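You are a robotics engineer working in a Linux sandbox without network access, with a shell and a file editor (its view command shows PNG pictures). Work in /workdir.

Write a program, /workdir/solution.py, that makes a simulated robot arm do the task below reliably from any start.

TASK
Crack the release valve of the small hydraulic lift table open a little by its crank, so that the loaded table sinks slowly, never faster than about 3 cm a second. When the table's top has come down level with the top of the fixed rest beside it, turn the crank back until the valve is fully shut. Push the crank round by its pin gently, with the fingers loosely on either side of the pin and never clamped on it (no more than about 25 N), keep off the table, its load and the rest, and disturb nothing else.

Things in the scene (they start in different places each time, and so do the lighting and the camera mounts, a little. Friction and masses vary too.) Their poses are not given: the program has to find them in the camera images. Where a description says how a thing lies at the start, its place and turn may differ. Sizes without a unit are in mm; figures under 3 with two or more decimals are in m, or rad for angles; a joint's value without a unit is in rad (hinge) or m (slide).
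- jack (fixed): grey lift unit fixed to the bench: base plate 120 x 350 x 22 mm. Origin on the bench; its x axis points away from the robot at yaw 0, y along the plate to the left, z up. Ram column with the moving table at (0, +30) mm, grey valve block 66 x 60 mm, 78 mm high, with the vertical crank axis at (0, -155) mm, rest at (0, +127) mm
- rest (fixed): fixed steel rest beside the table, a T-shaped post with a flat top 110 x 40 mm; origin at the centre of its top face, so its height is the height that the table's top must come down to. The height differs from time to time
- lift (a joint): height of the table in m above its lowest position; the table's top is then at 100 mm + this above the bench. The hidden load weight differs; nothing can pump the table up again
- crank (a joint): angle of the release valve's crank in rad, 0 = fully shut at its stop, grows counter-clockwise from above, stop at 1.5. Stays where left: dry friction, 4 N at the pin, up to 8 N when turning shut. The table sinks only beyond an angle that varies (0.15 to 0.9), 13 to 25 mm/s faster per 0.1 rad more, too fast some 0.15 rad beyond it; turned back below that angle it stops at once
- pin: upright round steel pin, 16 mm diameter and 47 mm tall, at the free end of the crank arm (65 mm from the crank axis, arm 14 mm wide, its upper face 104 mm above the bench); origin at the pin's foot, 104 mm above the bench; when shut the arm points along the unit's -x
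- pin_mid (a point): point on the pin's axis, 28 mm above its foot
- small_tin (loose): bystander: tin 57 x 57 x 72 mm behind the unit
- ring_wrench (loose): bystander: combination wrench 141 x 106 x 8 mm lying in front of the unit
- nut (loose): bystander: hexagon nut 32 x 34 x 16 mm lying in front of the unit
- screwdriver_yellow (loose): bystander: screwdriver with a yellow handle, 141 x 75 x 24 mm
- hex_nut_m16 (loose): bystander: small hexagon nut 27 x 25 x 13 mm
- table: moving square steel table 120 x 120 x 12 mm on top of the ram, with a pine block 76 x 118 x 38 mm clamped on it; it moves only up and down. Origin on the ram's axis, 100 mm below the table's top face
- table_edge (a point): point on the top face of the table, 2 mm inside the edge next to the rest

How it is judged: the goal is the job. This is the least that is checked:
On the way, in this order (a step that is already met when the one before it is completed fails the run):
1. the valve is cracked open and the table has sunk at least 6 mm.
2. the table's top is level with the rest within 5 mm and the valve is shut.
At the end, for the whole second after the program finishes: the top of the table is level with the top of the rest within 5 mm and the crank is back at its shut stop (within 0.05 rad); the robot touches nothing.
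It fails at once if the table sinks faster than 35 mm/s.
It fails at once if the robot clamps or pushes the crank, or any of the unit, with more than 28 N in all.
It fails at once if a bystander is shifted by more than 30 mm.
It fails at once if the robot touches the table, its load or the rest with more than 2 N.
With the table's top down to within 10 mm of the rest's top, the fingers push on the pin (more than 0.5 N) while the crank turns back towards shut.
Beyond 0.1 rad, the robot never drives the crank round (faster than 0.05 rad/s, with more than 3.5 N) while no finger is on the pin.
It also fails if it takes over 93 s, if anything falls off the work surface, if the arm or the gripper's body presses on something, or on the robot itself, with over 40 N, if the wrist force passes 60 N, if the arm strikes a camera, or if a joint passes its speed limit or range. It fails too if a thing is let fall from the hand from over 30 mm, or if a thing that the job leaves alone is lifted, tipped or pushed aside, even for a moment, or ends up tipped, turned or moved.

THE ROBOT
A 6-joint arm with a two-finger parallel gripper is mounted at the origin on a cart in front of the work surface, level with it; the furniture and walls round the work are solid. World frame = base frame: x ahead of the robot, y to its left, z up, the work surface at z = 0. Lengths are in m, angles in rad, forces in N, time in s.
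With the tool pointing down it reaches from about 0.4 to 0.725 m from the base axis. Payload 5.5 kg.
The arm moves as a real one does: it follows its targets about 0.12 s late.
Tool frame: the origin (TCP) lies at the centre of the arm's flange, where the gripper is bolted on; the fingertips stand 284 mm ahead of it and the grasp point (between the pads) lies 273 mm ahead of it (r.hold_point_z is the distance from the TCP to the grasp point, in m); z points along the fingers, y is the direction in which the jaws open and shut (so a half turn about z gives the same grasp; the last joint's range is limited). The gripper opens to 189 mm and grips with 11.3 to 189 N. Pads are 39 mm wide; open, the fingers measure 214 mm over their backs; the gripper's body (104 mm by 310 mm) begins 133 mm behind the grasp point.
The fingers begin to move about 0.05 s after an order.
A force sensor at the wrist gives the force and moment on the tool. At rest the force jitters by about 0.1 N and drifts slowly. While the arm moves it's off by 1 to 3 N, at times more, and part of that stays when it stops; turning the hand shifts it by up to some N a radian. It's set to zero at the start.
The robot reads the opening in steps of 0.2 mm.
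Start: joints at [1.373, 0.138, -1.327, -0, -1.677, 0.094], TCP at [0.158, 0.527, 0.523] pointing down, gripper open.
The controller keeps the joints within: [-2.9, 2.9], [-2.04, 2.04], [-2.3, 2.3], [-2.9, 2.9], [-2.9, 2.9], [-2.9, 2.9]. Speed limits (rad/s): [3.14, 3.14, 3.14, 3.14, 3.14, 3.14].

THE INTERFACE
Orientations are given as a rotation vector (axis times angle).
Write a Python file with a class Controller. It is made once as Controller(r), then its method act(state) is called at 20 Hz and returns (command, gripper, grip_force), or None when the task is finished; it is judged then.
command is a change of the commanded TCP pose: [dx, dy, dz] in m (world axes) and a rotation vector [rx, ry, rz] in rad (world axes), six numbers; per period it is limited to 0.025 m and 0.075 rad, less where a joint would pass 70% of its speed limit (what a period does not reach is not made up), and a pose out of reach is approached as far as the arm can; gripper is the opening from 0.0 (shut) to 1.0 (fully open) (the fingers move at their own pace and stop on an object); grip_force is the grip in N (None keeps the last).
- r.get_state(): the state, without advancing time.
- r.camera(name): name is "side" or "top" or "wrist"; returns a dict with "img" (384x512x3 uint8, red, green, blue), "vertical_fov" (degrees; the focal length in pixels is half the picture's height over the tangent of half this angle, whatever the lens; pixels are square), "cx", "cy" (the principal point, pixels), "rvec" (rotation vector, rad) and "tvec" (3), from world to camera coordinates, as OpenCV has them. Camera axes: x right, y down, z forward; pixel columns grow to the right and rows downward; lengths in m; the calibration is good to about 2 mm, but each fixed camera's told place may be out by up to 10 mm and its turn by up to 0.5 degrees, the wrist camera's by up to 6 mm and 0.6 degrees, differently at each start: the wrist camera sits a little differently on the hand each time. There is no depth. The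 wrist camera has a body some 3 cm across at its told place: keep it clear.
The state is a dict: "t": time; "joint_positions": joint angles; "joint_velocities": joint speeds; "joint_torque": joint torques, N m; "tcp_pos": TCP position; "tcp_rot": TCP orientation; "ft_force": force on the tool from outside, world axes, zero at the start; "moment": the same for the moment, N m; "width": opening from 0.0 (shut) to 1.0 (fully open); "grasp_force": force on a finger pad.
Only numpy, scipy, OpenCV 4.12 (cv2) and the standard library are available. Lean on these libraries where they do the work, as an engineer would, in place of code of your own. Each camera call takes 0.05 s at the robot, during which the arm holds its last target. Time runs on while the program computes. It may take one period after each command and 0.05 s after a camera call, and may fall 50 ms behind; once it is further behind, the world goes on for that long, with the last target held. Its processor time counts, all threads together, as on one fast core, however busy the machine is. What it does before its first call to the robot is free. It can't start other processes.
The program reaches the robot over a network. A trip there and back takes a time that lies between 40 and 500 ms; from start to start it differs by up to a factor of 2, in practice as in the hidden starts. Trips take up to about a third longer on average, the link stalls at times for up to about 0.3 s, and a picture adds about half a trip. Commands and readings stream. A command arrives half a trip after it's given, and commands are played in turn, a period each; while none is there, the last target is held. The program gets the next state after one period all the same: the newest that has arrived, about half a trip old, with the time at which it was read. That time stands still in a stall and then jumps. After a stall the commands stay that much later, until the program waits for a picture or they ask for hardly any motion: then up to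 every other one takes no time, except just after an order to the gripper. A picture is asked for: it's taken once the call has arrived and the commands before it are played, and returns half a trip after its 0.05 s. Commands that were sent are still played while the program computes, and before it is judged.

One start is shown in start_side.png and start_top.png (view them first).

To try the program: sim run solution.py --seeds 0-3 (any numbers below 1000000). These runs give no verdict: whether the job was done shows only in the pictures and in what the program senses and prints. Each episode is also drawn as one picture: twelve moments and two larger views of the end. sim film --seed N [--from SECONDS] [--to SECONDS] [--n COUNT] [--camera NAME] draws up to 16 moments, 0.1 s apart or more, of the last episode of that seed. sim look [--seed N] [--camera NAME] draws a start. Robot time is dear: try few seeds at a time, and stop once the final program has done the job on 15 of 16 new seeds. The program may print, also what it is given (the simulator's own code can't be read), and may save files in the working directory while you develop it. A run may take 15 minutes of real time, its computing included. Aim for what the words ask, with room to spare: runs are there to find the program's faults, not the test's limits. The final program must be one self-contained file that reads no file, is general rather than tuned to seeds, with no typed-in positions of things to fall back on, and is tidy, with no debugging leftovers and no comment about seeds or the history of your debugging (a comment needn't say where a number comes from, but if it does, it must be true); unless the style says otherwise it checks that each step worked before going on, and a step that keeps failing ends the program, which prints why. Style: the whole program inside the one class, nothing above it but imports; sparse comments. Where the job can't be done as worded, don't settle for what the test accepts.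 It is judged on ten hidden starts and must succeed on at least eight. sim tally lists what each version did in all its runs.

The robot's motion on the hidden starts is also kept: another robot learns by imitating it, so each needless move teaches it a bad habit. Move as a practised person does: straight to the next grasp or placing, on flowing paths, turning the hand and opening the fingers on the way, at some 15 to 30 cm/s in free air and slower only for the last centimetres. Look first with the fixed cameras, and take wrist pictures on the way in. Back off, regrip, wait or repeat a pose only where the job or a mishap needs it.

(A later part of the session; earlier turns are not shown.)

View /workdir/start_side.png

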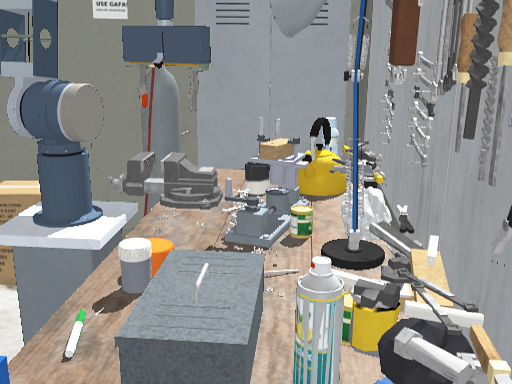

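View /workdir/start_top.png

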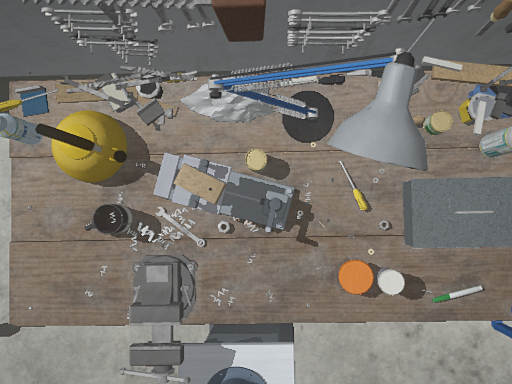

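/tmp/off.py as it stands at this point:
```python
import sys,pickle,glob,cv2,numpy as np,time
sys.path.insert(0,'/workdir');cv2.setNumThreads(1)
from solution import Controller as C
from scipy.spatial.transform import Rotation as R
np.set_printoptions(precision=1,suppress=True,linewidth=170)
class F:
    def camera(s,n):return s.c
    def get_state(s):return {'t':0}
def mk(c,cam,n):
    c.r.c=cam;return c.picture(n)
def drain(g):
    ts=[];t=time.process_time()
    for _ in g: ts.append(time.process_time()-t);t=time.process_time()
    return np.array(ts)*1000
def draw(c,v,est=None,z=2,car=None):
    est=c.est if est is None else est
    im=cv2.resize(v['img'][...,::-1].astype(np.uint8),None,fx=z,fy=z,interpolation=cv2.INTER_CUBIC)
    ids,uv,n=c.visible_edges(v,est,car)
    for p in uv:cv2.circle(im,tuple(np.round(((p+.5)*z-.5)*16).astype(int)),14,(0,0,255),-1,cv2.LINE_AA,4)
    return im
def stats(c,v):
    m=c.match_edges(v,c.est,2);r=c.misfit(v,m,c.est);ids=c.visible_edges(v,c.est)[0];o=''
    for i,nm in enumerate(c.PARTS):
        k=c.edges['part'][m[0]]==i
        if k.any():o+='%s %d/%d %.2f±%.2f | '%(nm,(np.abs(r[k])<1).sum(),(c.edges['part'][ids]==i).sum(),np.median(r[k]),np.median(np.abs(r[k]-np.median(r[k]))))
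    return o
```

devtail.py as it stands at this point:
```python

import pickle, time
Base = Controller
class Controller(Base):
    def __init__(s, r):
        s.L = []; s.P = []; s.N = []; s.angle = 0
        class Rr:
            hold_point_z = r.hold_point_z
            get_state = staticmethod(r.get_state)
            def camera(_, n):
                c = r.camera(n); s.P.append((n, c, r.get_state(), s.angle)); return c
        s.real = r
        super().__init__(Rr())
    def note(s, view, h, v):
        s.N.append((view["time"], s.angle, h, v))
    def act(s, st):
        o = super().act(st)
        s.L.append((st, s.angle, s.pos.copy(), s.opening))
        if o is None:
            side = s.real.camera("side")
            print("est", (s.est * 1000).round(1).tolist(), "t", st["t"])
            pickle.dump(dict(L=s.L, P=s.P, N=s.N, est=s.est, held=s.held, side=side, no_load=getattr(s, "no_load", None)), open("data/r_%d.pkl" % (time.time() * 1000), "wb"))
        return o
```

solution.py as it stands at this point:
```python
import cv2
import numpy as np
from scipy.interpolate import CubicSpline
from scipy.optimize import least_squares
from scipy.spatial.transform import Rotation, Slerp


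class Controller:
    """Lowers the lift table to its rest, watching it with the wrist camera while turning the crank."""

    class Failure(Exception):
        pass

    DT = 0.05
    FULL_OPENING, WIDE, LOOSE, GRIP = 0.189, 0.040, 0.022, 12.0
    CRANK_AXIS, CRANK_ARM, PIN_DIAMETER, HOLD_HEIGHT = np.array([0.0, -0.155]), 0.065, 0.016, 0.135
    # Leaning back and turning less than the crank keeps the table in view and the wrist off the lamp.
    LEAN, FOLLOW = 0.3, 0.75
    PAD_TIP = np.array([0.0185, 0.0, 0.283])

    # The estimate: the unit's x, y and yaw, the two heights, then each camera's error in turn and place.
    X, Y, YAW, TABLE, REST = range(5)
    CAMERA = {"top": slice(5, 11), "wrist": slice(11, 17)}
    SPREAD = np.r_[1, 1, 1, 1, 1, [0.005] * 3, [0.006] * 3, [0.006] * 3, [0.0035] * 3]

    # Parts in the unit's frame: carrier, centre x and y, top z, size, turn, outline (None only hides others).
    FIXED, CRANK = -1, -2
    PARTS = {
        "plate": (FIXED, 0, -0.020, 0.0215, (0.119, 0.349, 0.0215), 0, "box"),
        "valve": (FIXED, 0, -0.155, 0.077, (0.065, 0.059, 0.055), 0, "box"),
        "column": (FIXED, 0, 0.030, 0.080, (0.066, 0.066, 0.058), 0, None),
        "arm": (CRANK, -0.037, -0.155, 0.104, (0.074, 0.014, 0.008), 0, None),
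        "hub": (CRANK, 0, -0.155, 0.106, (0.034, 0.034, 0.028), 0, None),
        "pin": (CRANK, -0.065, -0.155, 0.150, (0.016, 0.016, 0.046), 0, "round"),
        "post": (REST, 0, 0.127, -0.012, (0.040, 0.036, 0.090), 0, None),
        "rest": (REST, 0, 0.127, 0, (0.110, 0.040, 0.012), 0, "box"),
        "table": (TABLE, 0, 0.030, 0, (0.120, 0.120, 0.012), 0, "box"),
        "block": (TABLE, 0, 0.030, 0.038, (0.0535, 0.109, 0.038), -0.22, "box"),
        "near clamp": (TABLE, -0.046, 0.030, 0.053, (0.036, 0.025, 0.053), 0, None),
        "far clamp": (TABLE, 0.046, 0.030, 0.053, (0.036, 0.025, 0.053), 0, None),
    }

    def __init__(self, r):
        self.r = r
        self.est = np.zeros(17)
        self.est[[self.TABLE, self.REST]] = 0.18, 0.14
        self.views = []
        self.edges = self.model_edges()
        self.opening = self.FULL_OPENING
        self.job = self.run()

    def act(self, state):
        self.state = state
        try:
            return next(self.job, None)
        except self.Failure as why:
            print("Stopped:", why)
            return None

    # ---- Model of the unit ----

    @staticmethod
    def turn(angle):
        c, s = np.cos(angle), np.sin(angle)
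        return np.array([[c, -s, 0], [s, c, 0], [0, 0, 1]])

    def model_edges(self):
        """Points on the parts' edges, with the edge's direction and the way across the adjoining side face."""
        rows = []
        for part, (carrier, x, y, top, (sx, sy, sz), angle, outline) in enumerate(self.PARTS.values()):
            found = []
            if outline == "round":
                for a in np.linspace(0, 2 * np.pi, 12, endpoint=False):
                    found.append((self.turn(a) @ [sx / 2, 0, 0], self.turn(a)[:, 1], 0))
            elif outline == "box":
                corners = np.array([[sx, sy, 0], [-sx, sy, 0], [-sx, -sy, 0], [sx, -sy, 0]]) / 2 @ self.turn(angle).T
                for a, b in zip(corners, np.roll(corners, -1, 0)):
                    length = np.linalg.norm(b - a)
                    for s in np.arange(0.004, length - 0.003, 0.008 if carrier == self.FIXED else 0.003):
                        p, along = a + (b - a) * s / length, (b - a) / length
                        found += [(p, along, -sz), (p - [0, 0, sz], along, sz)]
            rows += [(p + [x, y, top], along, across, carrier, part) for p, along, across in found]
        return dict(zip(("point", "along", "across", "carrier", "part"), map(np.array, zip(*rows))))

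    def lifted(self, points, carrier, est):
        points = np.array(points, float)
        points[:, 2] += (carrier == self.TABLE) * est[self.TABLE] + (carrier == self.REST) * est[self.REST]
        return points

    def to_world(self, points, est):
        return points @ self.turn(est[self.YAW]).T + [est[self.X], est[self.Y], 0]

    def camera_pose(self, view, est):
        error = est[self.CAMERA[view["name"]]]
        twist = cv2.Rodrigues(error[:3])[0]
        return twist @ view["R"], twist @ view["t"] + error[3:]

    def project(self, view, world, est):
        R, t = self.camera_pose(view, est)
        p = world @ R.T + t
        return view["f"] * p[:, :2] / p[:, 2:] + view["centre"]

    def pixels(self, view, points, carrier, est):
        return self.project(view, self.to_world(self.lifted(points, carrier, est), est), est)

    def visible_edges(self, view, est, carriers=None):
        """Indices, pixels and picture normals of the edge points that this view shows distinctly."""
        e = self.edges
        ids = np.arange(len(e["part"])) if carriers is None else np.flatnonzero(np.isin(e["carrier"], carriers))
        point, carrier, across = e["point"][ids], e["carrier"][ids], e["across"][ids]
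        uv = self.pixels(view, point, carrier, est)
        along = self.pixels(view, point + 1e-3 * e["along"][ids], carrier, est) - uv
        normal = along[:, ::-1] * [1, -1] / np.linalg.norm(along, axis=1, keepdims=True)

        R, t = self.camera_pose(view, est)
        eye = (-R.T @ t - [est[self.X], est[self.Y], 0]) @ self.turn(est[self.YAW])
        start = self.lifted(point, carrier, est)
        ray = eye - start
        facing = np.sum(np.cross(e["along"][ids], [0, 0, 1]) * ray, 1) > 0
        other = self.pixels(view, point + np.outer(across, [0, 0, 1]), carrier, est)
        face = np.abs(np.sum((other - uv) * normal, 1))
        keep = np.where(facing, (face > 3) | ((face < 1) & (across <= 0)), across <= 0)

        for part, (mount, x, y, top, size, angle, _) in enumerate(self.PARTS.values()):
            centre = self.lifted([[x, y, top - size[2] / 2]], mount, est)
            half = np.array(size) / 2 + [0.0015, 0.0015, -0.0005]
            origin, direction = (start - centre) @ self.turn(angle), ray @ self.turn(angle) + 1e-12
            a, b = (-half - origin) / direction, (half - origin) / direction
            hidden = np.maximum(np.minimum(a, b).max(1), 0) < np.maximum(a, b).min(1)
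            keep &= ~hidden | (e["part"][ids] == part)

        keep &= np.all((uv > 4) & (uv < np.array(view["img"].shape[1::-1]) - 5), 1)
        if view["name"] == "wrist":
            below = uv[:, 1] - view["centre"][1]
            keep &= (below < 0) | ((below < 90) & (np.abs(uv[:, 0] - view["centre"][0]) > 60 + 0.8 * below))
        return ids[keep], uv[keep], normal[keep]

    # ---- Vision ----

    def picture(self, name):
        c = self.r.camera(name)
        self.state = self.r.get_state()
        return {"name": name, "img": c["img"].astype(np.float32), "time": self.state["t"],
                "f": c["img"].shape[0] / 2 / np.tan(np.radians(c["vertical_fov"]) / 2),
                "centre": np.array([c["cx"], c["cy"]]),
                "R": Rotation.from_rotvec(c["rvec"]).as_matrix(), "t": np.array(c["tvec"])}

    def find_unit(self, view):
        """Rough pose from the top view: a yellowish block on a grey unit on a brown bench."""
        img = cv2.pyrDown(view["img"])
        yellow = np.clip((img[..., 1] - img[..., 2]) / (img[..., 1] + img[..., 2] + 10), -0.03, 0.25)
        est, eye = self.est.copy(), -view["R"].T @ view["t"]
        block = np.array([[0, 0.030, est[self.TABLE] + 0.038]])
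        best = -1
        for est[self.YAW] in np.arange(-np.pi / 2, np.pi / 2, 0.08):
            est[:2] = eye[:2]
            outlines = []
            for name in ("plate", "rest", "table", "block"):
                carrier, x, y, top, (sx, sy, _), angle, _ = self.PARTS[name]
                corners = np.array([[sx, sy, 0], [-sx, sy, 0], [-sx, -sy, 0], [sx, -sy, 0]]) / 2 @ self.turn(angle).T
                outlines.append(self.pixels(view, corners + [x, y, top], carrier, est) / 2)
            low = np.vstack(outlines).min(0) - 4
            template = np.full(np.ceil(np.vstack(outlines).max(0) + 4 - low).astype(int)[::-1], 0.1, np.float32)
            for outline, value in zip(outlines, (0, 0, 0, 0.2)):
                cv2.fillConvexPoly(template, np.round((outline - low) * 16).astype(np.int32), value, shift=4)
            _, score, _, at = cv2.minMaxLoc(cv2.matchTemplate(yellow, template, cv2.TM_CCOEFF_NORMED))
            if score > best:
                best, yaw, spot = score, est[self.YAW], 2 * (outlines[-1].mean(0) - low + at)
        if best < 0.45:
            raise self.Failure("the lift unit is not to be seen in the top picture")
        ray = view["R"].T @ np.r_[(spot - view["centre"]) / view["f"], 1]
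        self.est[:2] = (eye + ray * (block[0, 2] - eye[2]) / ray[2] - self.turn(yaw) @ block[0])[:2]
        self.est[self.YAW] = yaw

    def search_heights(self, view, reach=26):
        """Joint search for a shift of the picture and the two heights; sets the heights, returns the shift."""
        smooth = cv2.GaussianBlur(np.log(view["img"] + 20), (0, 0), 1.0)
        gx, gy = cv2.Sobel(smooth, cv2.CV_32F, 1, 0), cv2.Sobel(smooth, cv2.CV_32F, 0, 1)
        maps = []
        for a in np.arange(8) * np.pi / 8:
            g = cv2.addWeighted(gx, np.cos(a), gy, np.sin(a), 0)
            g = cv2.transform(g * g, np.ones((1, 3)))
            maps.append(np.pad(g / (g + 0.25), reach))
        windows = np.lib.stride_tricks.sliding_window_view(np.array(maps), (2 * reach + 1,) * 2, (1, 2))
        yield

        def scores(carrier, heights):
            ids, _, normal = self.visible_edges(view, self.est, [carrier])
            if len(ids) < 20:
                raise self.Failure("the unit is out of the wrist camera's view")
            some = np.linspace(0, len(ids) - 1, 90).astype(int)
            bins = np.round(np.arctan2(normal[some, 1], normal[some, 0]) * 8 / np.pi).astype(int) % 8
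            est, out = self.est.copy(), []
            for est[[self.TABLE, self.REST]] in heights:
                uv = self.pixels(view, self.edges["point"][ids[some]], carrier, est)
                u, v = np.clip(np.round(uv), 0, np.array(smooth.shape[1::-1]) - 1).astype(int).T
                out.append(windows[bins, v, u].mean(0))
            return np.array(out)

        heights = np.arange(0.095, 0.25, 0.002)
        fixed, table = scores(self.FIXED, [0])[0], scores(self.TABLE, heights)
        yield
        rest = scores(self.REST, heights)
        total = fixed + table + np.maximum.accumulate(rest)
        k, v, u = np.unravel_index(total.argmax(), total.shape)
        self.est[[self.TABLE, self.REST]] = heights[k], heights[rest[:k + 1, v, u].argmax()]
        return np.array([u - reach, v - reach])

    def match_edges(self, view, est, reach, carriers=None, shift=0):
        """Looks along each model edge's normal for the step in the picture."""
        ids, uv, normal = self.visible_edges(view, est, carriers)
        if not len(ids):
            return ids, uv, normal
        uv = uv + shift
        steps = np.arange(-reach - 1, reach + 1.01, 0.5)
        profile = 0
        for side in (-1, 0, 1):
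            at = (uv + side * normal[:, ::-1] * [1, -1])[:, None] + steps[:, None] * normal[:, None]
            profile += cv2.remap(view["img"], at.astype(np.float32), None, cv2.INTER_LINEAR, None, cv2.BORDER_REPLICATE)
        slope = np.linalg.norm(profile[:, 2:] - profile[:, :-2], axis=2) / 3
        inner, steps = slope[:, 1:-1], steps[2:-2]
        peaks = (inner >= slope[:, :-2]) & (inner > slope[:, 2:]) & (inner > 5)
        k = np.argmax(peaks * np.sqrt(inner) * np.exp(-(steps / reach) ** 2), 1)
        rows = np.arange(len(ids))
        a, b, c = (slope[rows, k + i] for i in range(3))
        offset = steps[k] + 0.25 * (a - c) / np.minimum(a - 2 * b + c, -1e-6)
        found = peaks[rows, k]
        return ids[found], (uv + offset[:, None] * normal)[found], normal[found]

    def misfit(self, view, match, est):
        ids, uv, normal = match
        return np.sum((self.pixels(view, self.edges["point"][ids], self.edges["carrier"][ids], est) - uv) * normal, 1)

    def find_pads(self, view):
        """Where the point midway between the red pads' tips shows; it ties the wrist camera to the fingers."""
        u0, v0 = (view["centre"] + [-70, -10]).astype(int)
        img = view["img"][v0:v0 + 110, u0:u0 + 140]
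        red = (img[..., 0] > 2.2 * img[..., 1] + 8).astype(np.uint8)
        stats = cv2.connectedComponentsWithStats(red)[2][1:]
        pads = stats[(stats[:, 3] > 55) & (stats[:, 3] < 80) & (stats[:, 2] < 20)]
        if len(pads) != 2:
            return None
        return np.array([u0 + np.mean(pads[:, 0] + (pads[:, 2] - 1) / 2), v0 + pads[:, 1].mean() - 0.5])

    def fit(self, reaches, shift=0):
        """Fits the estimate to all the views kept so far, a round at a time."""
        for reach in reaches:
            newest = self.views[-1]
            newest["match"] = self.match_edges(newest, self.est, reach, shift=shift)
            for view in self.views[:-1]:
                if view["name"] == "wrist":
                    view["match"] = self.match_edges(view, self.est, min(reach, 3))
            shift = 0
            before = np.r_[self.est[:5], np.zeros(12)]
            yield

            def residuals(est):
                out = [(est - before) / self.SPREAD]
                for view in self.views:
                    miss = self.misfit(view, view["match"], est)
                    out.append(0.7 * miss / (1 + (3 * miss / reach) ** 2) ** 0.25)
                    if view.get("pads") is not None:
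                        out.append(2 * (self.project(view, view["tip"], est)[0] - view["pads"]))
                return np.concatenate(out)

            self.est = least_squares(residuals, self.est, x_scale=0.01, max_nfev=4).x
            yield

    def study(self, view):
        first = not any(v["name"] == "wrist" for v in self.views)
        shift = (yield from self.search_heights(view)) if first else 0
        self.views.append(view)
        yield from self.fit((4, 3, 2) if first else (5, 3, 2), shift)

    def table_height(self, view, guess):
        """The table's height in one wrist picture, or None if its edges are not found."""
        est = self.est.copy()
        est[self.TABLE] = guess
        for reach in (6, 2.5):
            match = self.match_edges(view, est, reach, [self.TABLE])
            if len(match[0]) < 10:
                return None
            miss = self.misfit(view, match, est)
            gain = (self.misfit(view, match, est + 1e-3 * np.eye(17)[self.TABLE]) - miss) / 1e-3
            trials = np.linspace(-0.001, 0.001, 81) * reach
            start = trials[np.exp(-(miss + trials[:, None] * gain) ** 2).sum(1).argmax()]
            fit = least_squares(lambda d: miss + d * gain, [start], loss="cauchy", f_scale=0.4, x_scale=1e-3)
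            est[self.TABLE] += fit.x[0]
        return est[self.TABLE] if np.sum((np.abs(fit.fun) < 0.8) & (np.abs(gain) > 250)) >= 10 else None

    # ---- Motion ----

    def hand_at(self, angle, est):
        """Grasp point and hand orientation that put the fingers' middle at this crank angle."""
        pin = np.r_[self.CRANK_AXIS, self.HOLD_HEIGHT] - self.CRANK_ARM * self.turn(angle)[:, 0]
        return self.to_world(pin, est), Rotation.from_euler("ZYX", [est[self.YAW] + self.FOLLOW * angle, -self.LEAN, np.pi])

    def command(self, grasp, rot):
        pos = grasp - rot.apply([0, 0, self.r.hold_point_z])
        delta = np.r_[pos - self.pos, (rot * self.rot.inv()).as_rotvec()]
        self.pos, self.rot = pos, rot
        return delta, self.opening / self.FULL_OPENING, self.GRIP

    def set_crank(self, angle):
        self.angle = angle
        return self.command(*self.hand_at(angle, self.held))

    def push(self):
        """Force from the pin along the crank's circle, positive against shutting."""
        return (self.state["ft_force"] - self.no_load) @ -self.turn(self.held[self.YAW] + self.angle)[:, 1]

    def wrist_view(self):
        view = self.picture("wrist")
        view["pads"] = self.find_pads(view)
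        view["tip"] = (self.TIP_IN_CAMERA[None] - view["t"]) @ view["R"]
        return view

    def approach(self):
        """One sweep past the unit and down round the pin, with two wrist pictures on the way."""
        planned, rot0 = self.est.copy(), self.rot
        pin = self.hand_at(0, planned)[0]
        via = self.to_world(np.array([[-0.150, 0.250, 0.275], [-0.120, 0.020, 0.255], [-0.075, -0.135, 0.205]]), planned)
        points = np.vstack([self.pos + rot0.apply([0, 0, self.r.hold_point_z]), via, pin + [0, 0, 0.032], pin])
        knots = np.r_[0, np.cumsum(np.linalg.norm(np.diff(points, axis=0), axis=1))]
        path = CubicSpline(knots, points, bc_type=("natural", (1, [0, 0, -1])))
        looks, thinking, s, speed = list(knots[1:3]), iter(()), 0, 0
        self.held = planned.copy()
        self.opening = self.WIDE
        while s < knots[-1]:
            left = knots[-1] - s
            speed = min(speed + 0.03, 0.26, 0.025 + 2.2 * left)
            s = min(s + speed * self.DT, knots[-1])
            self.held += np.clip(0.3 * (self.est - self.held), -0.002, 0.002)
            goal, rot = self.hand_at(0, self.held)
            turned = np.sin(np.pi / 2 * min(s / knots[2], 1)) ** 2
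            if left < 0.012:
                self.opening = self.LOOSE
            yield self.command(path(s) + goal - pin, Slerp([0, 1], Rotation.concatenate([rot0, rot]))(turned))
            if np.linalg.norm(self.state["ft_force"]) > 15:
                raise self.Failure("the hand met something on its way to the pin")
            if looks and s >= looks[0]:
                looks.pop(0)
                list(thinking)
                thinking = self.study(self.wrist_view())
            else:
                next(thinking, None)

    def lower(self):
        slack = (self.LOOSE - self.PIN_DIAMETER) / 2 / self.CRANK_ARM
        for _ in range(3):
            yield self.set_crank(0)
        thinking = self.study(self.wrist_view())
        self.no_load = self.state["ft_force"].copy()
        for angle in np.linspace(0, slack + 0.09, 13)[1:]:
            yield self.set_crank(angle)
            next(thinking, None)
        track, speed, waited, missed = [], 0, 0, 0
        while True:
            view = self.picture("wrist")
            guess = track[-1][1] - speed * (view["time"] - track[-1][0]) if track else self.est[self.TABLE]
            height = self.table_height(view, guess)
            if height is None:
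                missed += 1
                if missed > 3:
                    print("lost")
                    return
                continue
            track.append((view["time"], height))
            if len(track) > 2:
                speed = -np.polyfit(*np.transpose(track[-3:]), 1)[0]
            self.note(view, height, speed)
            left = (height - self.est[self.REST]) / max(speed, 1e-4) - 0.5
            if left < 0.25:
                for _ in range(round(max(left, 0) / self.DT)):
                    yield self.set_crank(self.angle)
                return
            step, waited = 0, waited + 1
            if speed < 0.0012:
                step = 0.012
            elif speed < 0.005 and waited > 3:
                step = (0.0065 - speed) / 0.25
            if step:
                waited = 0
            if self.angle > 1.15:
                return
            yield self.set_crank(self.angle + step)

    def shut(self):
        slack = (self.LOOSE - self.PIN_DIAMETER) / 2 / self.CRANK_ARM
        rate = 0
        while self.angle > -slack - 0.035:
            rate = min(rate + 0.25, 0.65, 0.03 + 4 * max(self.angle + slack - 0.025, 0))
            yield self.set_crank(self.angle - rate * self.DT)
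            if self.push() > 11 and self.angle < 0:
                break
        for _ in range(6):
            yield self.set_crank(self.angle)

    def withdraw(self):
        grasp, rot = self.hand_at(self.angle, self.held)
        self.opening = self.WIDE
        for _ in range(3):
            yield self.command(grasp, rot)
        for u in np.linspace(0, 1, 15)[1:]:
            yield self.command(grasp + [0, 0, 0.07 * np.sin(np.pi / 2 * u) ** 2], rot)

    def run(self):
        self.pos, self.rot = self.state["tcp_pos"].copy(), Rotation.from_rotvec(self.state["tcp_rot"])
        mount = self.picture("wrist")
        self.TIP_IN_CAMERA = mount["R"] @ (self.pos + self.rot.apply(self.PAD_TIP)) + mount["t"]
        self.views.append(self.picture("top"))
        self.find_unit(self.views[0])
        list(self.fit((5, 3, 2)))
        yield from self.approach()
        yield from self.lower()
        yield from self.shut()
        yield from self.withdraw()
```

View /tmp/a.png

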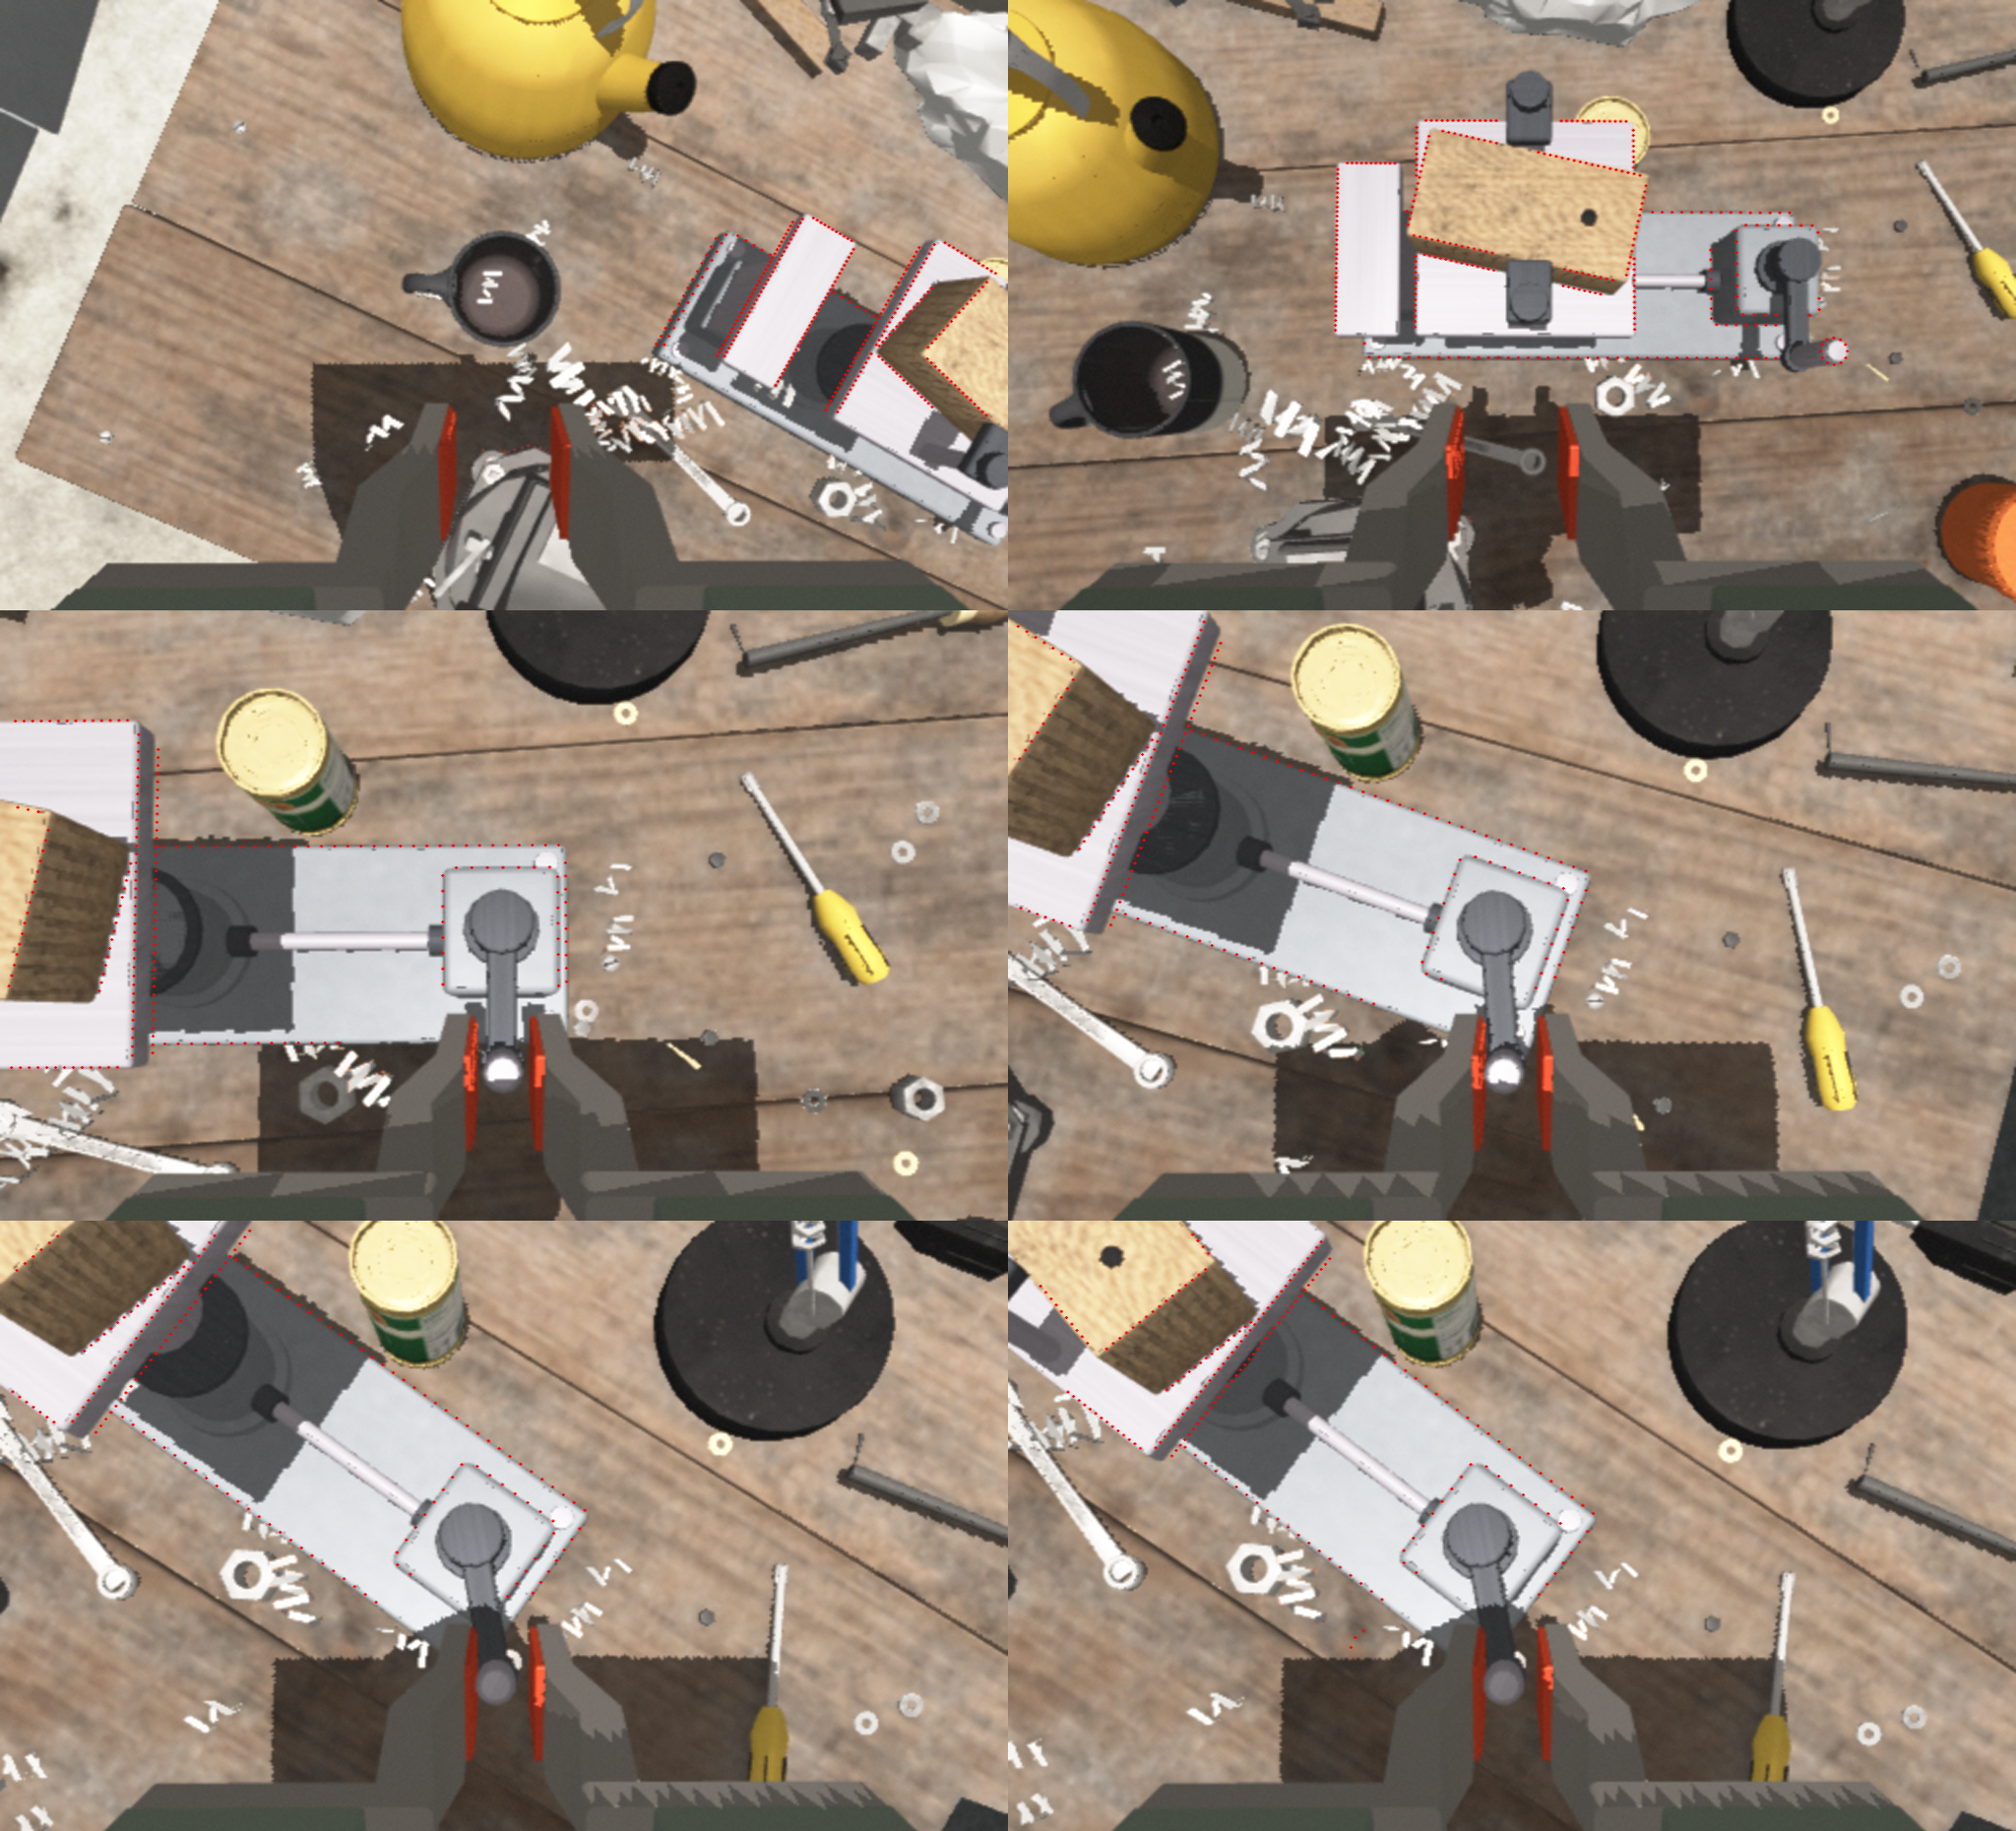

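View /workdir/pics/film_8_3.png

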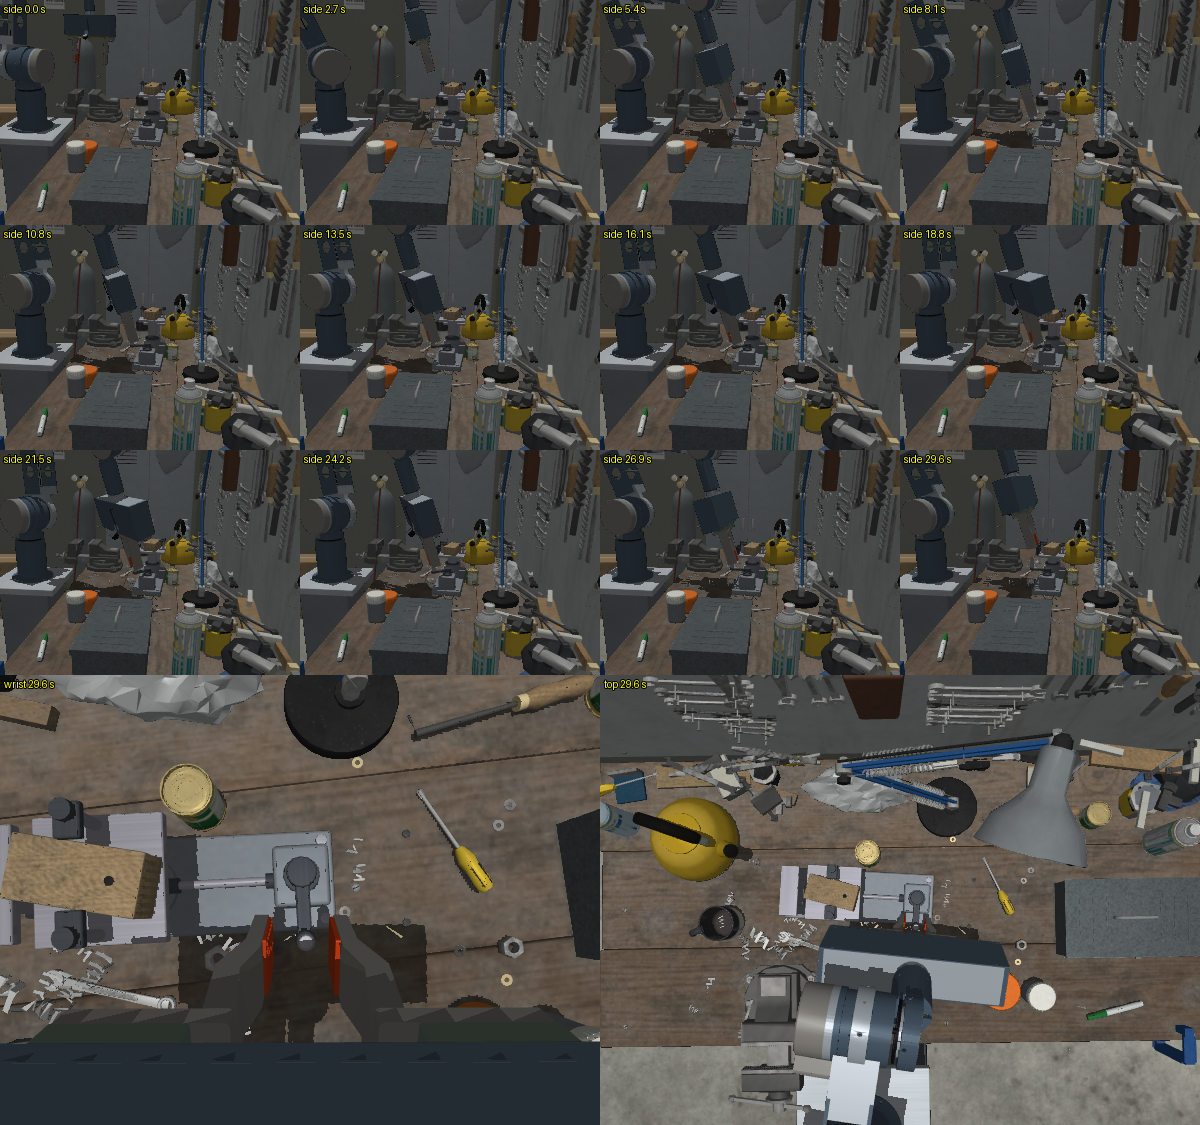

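```bash
cd /workdir; python3 - <<'E'
s=open('solution.py').read()
s=s[:s.index("    # ---- Motion ----")]
s=s.replace('''    FULL_OPENING, WIDE, LOOSE, GRIP = 0.189, 0.040, 0.022, 12.0
    CRANK_AXIS, CRANK_ARM, PIN_DIAMETER, HOLD_HEIGHT = np.array([0.0, -0.155]), 0.065, 0.016, 0.135
''','''    FULL_OPENING, WIDE, LOOSE, GRIP = 0.189, 0.040, 0.022, 11.3
    CRANK_AXIS, CRANK_ARM, HOLD_HEIGHT = (0.0, -0.155), 0.065, 0.135
    SLACK = 0.058  # crank angle from the middle of the loose fingers to a finger bearing on the pin
''')
s=s.replace('''        self.opening = self.FULL_OPENING
''','''        self.opening = self.WIDE
        self.angle = self.rolled = 0.0
''')
a=s.index("    def study(self");b=s.index("    def table_height")
s=s[:a]+'''    def study(self, view):
        first = len(self.views) == 1
        shift = (yield from self.search_heights(view)) if first else 0
        self.views.append(view)
        yield from self.fit((4, 3, 2) if first else (5, 3, 2), shift)

    def fit_is_good(self):
        for view in self.views[1:]:
            expected = self.edges["carrier"][self.visible_edges(view, self.est)[0]]
            found = self.edges["carrier"][view["match"][0]][np.abs(self.misfit(view, view["match"], self.est)) < 1]
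            if any(np.sum(found == c) < max(0.5 * np.sum(expected == c), 8) for c in (self.FIXED, self.TABLE, self.REST)):
                return False
        return any(view["pads"] is not None for view in self.views[1:])

    def confirm_fit(self, rough):
        """Starts afresh from the later wrist picture if the model does not match both."""
        if not self.fit_is_good():
            self.est, self.views, again = rough.copy(), self.views[:1], self.views[:0:-1]
            for view in again:
                list(self.study(view))
            if not self.fit_is_good():
                raise self.Failure("the wrist pictures do not match the unit's shape")

'''+s[b:]
s+='''    # ---- Motion ----

    def hand_at(self, angle):
        """Grasp point and hand orientation that put the middle of the fingers at this crank angle."""
        pin = np.r_[self.CRANK_AXIS, self.HOLD_HEIGHT] - (self.CRANK_ARM + self.rolled) * self.turn(angle)[:, 0]
        rot = Rotation.from_euler("ZYX", [self.unit[self.YAW] + self.FOLLOW * angle, -self.LEAN, np.pi])
        return self.to_world(pin, self.unit), rot

    def grasp_point(self):
        return self.state["tcp_pos"] + Rotation.from_rotvec(self.state["tcp_rot"]).apply([0, 0, self.r.hold_point_z])

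    def hand_angle(self):
        x, y, _ = (self.to_world(np.r_[self.CRANK_AXIS, 0], self.unit) - self.grasp_point()) @ self.turn(self.unit[self.YAW])
        return np.arctan2(y, x)

    def push(self):
        """Force on the one pad that bears on the pin; the reading is half of it."""
        return 2 * self.state["grasp_force"]

    def command(self, grasp, rot):
        pos = grasp - rot.apply([0, 0, self.r.hold_point_z])
        delta = np.r_[pos - self.pos, (rot * self.rot.inv()).as_rotvec()]
        self.pos, self.rot = pos, rot
        return delta, self.opening / self.FULL_OPENING, self.GRIP

    def turn_by(self, step):
        # The hand gives way outwards, so that the pin rolls on the pad instead of rubbing.
        self.rolled += abs(step) * (1 - self.FOLLOW) * self.LOOSE / 2
        self.angle += step
        return self.command(*self.hand_at(self.angle))

    def approach(self, tip_in_camera):
        """One sweep past the unit and down round the pin, with two wrist pictures on the way."""
        rough, first_rot = self.est.copy(), self.rot
        self.unit = rough.copy()
        pin = self.hand_at(0)[0]
        via = self.to_world(np.array([[-0.135, 0.180, 0.275], [-0.115, -0.010, 0.255], [-0.075, -0.135, 0.205]]), rough)
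        points = np.vstack([self.grasp_point(), via, pin + [0, 0, 0.032], pin])
        knots = np.r_[0, np.cumsum(np.linalg.norm(np.diff(points, axis=0), axis=1))]
        path = CubicSpline(knots, points, bc_type=("natural", (1, [0, 0, -1])))
        looks, thinking, confirmed, s, speed = list(knots[1:3]), iter(()), False, 0, 0
        while s < knots[-1]:
            speed = min(speed + 0.03, 0.26, 0.025 + 2.5 * (knots[-1] - s))
            s = min(s + speed * self.DT, knots[-1])
            self.unit += np.clip(0.35 * (self.est - self.unit), -0.003, 0.003)
            goal, rot = self.hand_at(0)
            turned = np.sin(np.pi / 2 * min(s / knots[2], 1)) ** 2
            if knots[-1] - s < 0.012:
                self.opening = self.LOOSE
            yield self.command(path(s) + goal - pin, Slerp([0, 1], Rotation.concatenate([first_rot, rot]))(turned))
            if np.linalg.norm(self.state["ft_force"]) > 18:
                raise self.Failure("the hand met something on its way to the pin")
            if looks and s >= looks[0]:
                looks.pop(0)
                list(thinking)
                view = self.picture("wrist")
                view["pads"], view["tip"] = self.find_pads(view), (tip_in_camera[None] - view["t"]) @ view["R"]
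                thinking = self.study(view)
            elif not confirmed and s >= knots[3]:
                list(thinking)
                self.confirm_fit(rough)
                confirmed = True
            else:
                next(thinking, None)

    def lower(self, drop, step):
        """Opens the valve a step per picture until the table sinks; returns when it is time to shut, or with a complaint."""
        free = self.SLACK + 0.09 - self.angle
        for part in np.diff(np.sin(np.linspace(0, np.pi / 2, 11)) ** 2):
            yield self.turn_by(free * part)
        times, heights, speed, steady, missed, felt = [], [], 0, 0, 0, False
        while True:
            view = self.picture("wrist")
            height = self.table_height(view, self.height - (speed * (view["time"] - times[-1]) if times else 0))
            missed = missed + 1 if height is None else 0
            if missed > 1:
                return "the table's edge cannot be made out"
            if missed:
                continue
            if not times:
                self.first_height = top = height
            self.height = height
            times, heights, steady = times[-6:] + [view["time"]], heights[-6:] + [height], steady + 1
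            if height > top - 0.001:
                top = np.median(heights)
            cycles = np.maximum(np.diff(times), self.DT)
            if len(cycles):
                speed = np.median((-np.diff(heights) / cycles)[-max(steady - 2, 1):])
            self.note(view, height, speed)

            if speed > 0.002 and height < top - 0.001:
                # A picture that was held up looks too high, so the lowest forecast counts.
                now = np.min((np.array(heights) - speed * (times[-1] - np.array(times)))[-min(steady, 3):])
                cycle = np.median(cycles[-3:])
                spare = (now - (top - drop)) / speed - self.SHUT_DELAY - cycle
                if spare < cycle + 2 * self.DT:
                    for _ in range(round(spare / self.DT)):
                        yield self.turn_by(0)
                    self.height = top - drop
                    return None

            felt |= self.push() > 0.2
            if speed > 0.02:
                return "the table sinks too fast"
            if self.push() > 14:
                return "the crank is stuck"
            if self.angle > 0.3 and not felt:
                return "the pin is not between the fingers"
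            if self.angle > 1.15:
                return "the table does not sink although the valve is open"
            if speed < 0.0008 or (speed < 0.005 and steady > 2):
                more, steady = min(step, (0.0065 - speed) / 0.25), 0
                yield self.turn_by(more / 2)
                yield self.turn_by(more / 2)
            else:
                yield self.turn_by(0)

    def shut(self):
        """Turns back briskly, then feels for the stop; tells whether it was found where it should be."""
        rate, friction = 0, 0
        while self.angle > -self.SLACK - 0.06:
            ahead = max(self.angle + self.SLACK - 0.015, 0)
            rate = min(rate + 0.25, 0.65, 0.03 + 0.6 * ahead / (ahead + 0.03) + ahead, 0.03 + ahead / self.DT)
            yield self.turn_by(-rate * self.DT)
            near = self.hand_angle() < -self.SLACK + 0.03
            if self.push() > (friction + 1.5 if near else 18):
                return near
            if not near:
                friction = max(self.push(), 3)
        return False

    def withdraw(self):
        grasp, rot = self.hand_at(self.angle)
        self.opening = self.WIDE
        for u in np.r_[0, np.linspace(0, 1, 12), 1, 1]:
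            yield self.command(grasp + [0, 0, 0.06 * np.sin(np.pi / 2 * u) ** 2], rot)

    def level_table(self):
        """Lowers, shuts and checks; returns what is wrong at the end, if anything."""
        self.height, drop = self.est[self.TABLE], self.est[self.TABLE] - self.est[self.REST]
        for step in (0.018, 0.010, 0.008):
            self.first_height = self.height
            complaint = yield from self.lower(drop, step)
            if not (yield from self.shut()):
                return complaint or "the crank's shut stop was not felt where it should be"
            height = self.table_height(self.picture("wrist"), self.height)
            if height is None:
                return complaint or "the table's final height cannot be made out"
            self.height, drop = height, drop - (self.first_height - height)
            if drop < 0.0035:
                print(f"The valve is shut, with the table's top {1000 * drop:+.1f} mm from the rest's.")
                return "the table has gone too low and cannot be raised" if drop < -0.005 else None
        return complaint or "the table keeps stopping too high"

    def run(self):
        self.pos, self.rot = self.state["tcp_pos"].copy(), Rotation.from_rotvec(self.state["tcp_rot"])
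        mount = self.picture("wrist")
        tip_in_camera = mount["R"] @ (self.pos + self.rot.apply(self.PAD_TIP)) + mount["t"]
        self.views.append(self.picture("top"))
        self.find_unit(self.views[0])
        list(self.fit((5, 3, 2)))
        yield from self.approach(tip_in_camera)
        complaint = yield from self.level_table()
        yield from self.withdraw()
        if complaint:
            raise self.Failure(complaint)
'''
s=s.replace('''    # Leaning back''','''    SHUT_DELAY = 0.36  # from the order to shut until the table stops, without the network's share
    # Leaning back''')
open('solution.py','w').write(s)
E
cat > devtail.py <<'E'

import pickle, time
Base = Controller
class Controller(Base):
    INSPECT = True
    def __init__(s, r):
        s.L = []; s.P = []; s.N = []; s.angle = 0; s.insp = []; s.phase = 'job'
        class Rr:
            hold_point_z = r.hold_point_z
            get_state = staticmethod(r.get_state)
            def camera(_, n):
                c = r.camera(n); s.P.append((n, c, r.get_state(), s.angle)); return c
        s.real = r
        super().__init__(Rr())
    def note(s, view, h, v):
        s.N.append((view["time"], s.angle, h, v))
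    def run(s):
        yield from super().run()
        s.phase = 'inspect'; s.tend = s.state['t']
        if s.INSPECT:
            rot = s.rot
            for w in ([-.10, -.04, .22], [-.11, .10, .22], [-.10, .24, .24]):
                a = s.pos + rot.apply([0, 0, s.r.hold_point_z]); b = s.to_world(np.array(w), s.est)
                for u in np.r_[np.linspace(0, 1, 14), 1, 1, 1]:
                    yield s.command(a + (b - a) * np.sin(np.pi / 2 * u) ** 2, rot)
                s.insp.append(s.real.camera('wrist'))
    def act(s, st):
        o = super().act(st)
        if s.phase == 'job': s.L.append((st, s.angle, s.pos.copy(), s.hand_angle() if hasattr(s, 'unit') else 0))
        if o is None:
            name = "data/r_%d.pkl" % (time.time() * 1000)
            print(name, "est", (s.est * 1000).round(1).tolist()[:5], "t", getattr(s, 'tend', None))
            pickle.dump(dict(L=s.L, P=s.P, N=s.N, est=s.est, unit=s.unit, insp=s.insp, views=[{k: v for k, v in w.items() if k != 'img'} for w in s.views]), open(name, "wb"))
        return o
E
cat > /tmp/sm.py <<'E'
from off import *
np.set_printoptions(precision=2,suppress=True,linewidth=190)
for f in sorted(glob.glob('data/r_*'))[-int(sys.argv[1]):]:
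    d=pickle.load(open(f,'rb'));L=d['L'];N=np.array(d['N']);c=C(F());c.est=d['est'].copy()
    print(f,c.est[:5]*1000,'unit-est',(d['unit']-c.est)[:3]*1000)
    P=[p for p in d['P'] if p[0]=='wrist']
    for k in(1,2):v=mk(c,P[k][1],'wrist');print('   ',stats(c,v),c.find_pads(v))
    t=np.array([l[0]['t'] for l in L]);g=np.array([l[0]['grasp_force']*2 for l in L]);ha=np.array([l[3] for l in L]);Fz=np.array([l[0]['ft_force'] for l in L])
    sh=t>N[-1,0];i0=np.argmax(g>0);k=np.flatnonzero(sh&(ha<-.03)&(g>0));pl=np.median(g[k[:4]]) if len(k) else 0
    j=k[np.argmax(g[k]>pl+.6)] if len(k) else 0
    still=N[N[:,2]>N[0,2]-.001];still=still[:max(len(still)-2,2)]
    print('    open contact %.3f..%.3f stop %.3f end %.3f fric %.1f gmax %.1f Fmax %.1f | amax %.2f v %.1f vmax %.1f h0 %+.2f drift %+.2f jump %.2f cyc %.2f maxcyc %.2f  T %.1f %.1f %.1f'%(ha[i0-1],ha[i0],ha[j],ha[k].min(),pl,g.max(),np.linalg.norm(Fz[sh],axis=1).max(),N[:,1].max(),N[-1,3]*1000,N[:,3].max()*1000,(N[0,2]-c.est[3])*1000,(still[-1,2]-N[0,2])*1000,np.abs(np.diff(still[:,2])).max()*1000,np.median(np.diff(N[-6:,0])),np.diff(N[:,0]).max(),N[0,0],N[-1,0],t[-1]))
    if d['insp']:
        c.est[3]=c.est[4];c.views=[]
        for p in d['insp']:
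            c.views.append(mk(c,p,'wrist'));c.views[-1]['match']=c.match_edges(c.views[-1],c.est,3)
        drain(c.fit((3,3,2,2)));print('    INSPECT table-rest %+.2f  rest %+.2f'%((c.est[3]-c.est[4])*1000,(c.est[4]-d['est'][4])*1000))
E
cat solution.py devtail.py > dev.py; sim run dev.py --seeds 0-3; python3 /tmp/sm.py 4
```

```text
seed 0: ran (24.36 s, 0.57 s of it while the program computed)
  peaks (forces smoothed over 0.04 s; joint_speed as a share of its limit): {'wrist_N': 23.52, 'joint_speed': 0.28}
  printed:
    The valve is shut, with the table's top -0.1 mm from the rest's.
    data/r_1799219016694.pkl est [576.1, 39.0, -292.8, 181.1, 133.0] t 20.1417
seed 1: ran (21.63 s, 0.5 s of it while the program computed)
  peaks (forces smoothed over 0.04 s; joint_speed as a share of its limit): {'wrist_N': 12.43, 'joint_speed': 0.31}
  printed:
    The valve is shut, with the table's top -1.3 mm from the rest's.
    data/r_1799219001954.pkl est [561.9, 33.9, 79.8, 177.9, 138.1] t 17.2667
seed 2: ran (24.76 s, 0.23 s of it while the program computed)
  peaks (forces smoothed over 0.04 s; joint_speed as a share of its limit): {'wrist_N': 17.41, 'joint_speed': 0.29}
  printed:
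    The valve is shut, with the table's top -0.3 mm from the rest's.
    data/r_1799219038625.pkl est [549.2, 39.5, -262.6, 176.3, 124.4] t 20.5417
seed 3: ran (27.01 s, 0.23 s of it while the program computed)
  peaks (forces smoothed over 0.04 s; joint_speed as a share of its limit): {'wrist_N': 12.59, 'joint_speed': 0.3}
  printed:
    The valve is shut, with the table's top -0.6 mm from the rest's.
    data/r_1799219018434.pkl est [561.7, 21.7, -65.8, 179.2, 131.3] t 22.6917
seed 0 drawn, picture: /workdir/pics/film_12_0.png
seed 1 drawn, picture: /workdir/pics/film_12_1.png
seed 2 drawn, picture: /workdir/pics/film_12_2.png
seed 3 drawn, picture: /workdir/pics/film_12_3.png
4 run
data/r_1799219001954.pkl [561.92  33.89  79.78 177.91 138.06] unit-est [0. 0. 0.]
    plate 18/18 -0.28±0.11 | valve 9/10 -0.28±0.31 | rest 46/46 -0.18±0.13 | table 98/100 -0.27±0.27 | block 94/97 0.09±0.25 |  [250.25 209.5 ]
    plate 57/60 -0.12±0.04 | valve 35/37 -0.24±0.23 | pin 5/12 -0.55±0.64 | rest 57/57 0.02±0.12 | table 100/101 -0.45±0.07 | block 100/105 0.41±0.33 |  [250.5 209. ]
    open contact 0.044..0.062 stop -0.047 end -0.048 fric 8.2 gmax 12.3 Fmax 14.2 | amax 0.56 v 10.8 vmax 11.0 h0 +1.01 drift +0.44 jump 0.07 cyc 0.19 maxcyc 0.29  T 5.3 13.8 17.2
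    INSPECT table-rest -1.81  rest +1.53
data/r_1799219016694.pkl [ 576.1    38.99 -292.76  181.15  132.97] unit-est [ 0. -0.  0.]
    plate 51/54 -0.11±0.10 | valve 11/12 -0.32±0.30 | rest 46/46 -0.34±0.21 | table 97/105 -0.45±0.38 | block 109/111 0.11±0.27 |  [257.5 210.5]
    plate 57/59 -0.35±0.10 | valve 32/37 -0.15±0.27 | pin 4/12 -0.72±0.48 | rest 57/57 0.13±0.30 | table 100/101 -0.32±0.20 | block 104/107 0.40±0.34 |  [257.5 210.5]
    open contact 0.046..0.067 stop -0.039 end -0.039 fric 12.4 gmax 17.2 Fmax 28.9 | amax 0.76 v 8.7 vmax 9.2 h0 +1.44 drift +0.48 jump 0.11 cyc 0.17 maxcyc 0.29  T 5.4 17.6 20.1
    INSPECT table-rest -1.91  rest +2.06
data/r_1799219018434.pkl [561.71  21.67 -65.83 179.17 131.28] unit-est [ 0. -0.  0.]
    plate 8/9 -0.03±0.14 | valve 12/13 -0.05±0.23 | rest 46/46 -0.22±0.23 | table 93/104 -0.46±0.41 | block 109/109 0.12±0.22 |  [255.5 206.5]
    plate 53/60 -0.11±0.05 | valve 34/37 -0.16±0.24 | pin 5/12 -0.54±0.64 | rest 57/57 -0.02±0.14 | table 70/74 -0.34±0.26 | block 97/107 0.37±0.30 |  [255.5 206.5]
    open contact 0.033..0.051 stop -0.041 end -0.043 fric 8.7 gmax 12.2 Fmax 14.2 | amax 0.89 v 9.9 vmax 10.4 h0 +0.79 drift +0.56 jump 0.09 cyc 0.19 maxcyc 0.31  T 5.2 19.2 22.6
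    INSPECT table-rest -1.11  rest +0.85
data/r_1799219038625.pkl [ 549.23   39.51 -262.6   176.29  124.42] unit-est [-0.  0. -0.]
    plate 11/11 -0.25±0.09 | valve 11/11 0.06±0.13 | rest 46/46 -0.11±0.10 | table 80/100 -0.10±0.39 | block 88/99 0.22±0.27 |  [257.25 210.  ]
    plate 57/58 -0.25±0.17 | valve 32/37 -0.24±0.34 | pin 4/12 -1.05±0.77 | rest 57/57 -0.01±0.08 | table 99/102 -0.42±0.27 | block 103/107 0.40±0.31 |  [257.25 210.5 ]
    open contact 0.026..0.044 stop -0.060 end -0.063 fric 8.9 gmax 13.7 Fmax 18.8 | amax 0.71 v 8.4 vmax 8.8 h0 +3.40 drift +0.46 jump 0.14 cyc 0.17 maxcyc 0.31  T 5.1 17.3 20.5
    INSPECT table-rest -0.71  rest +0.97
```

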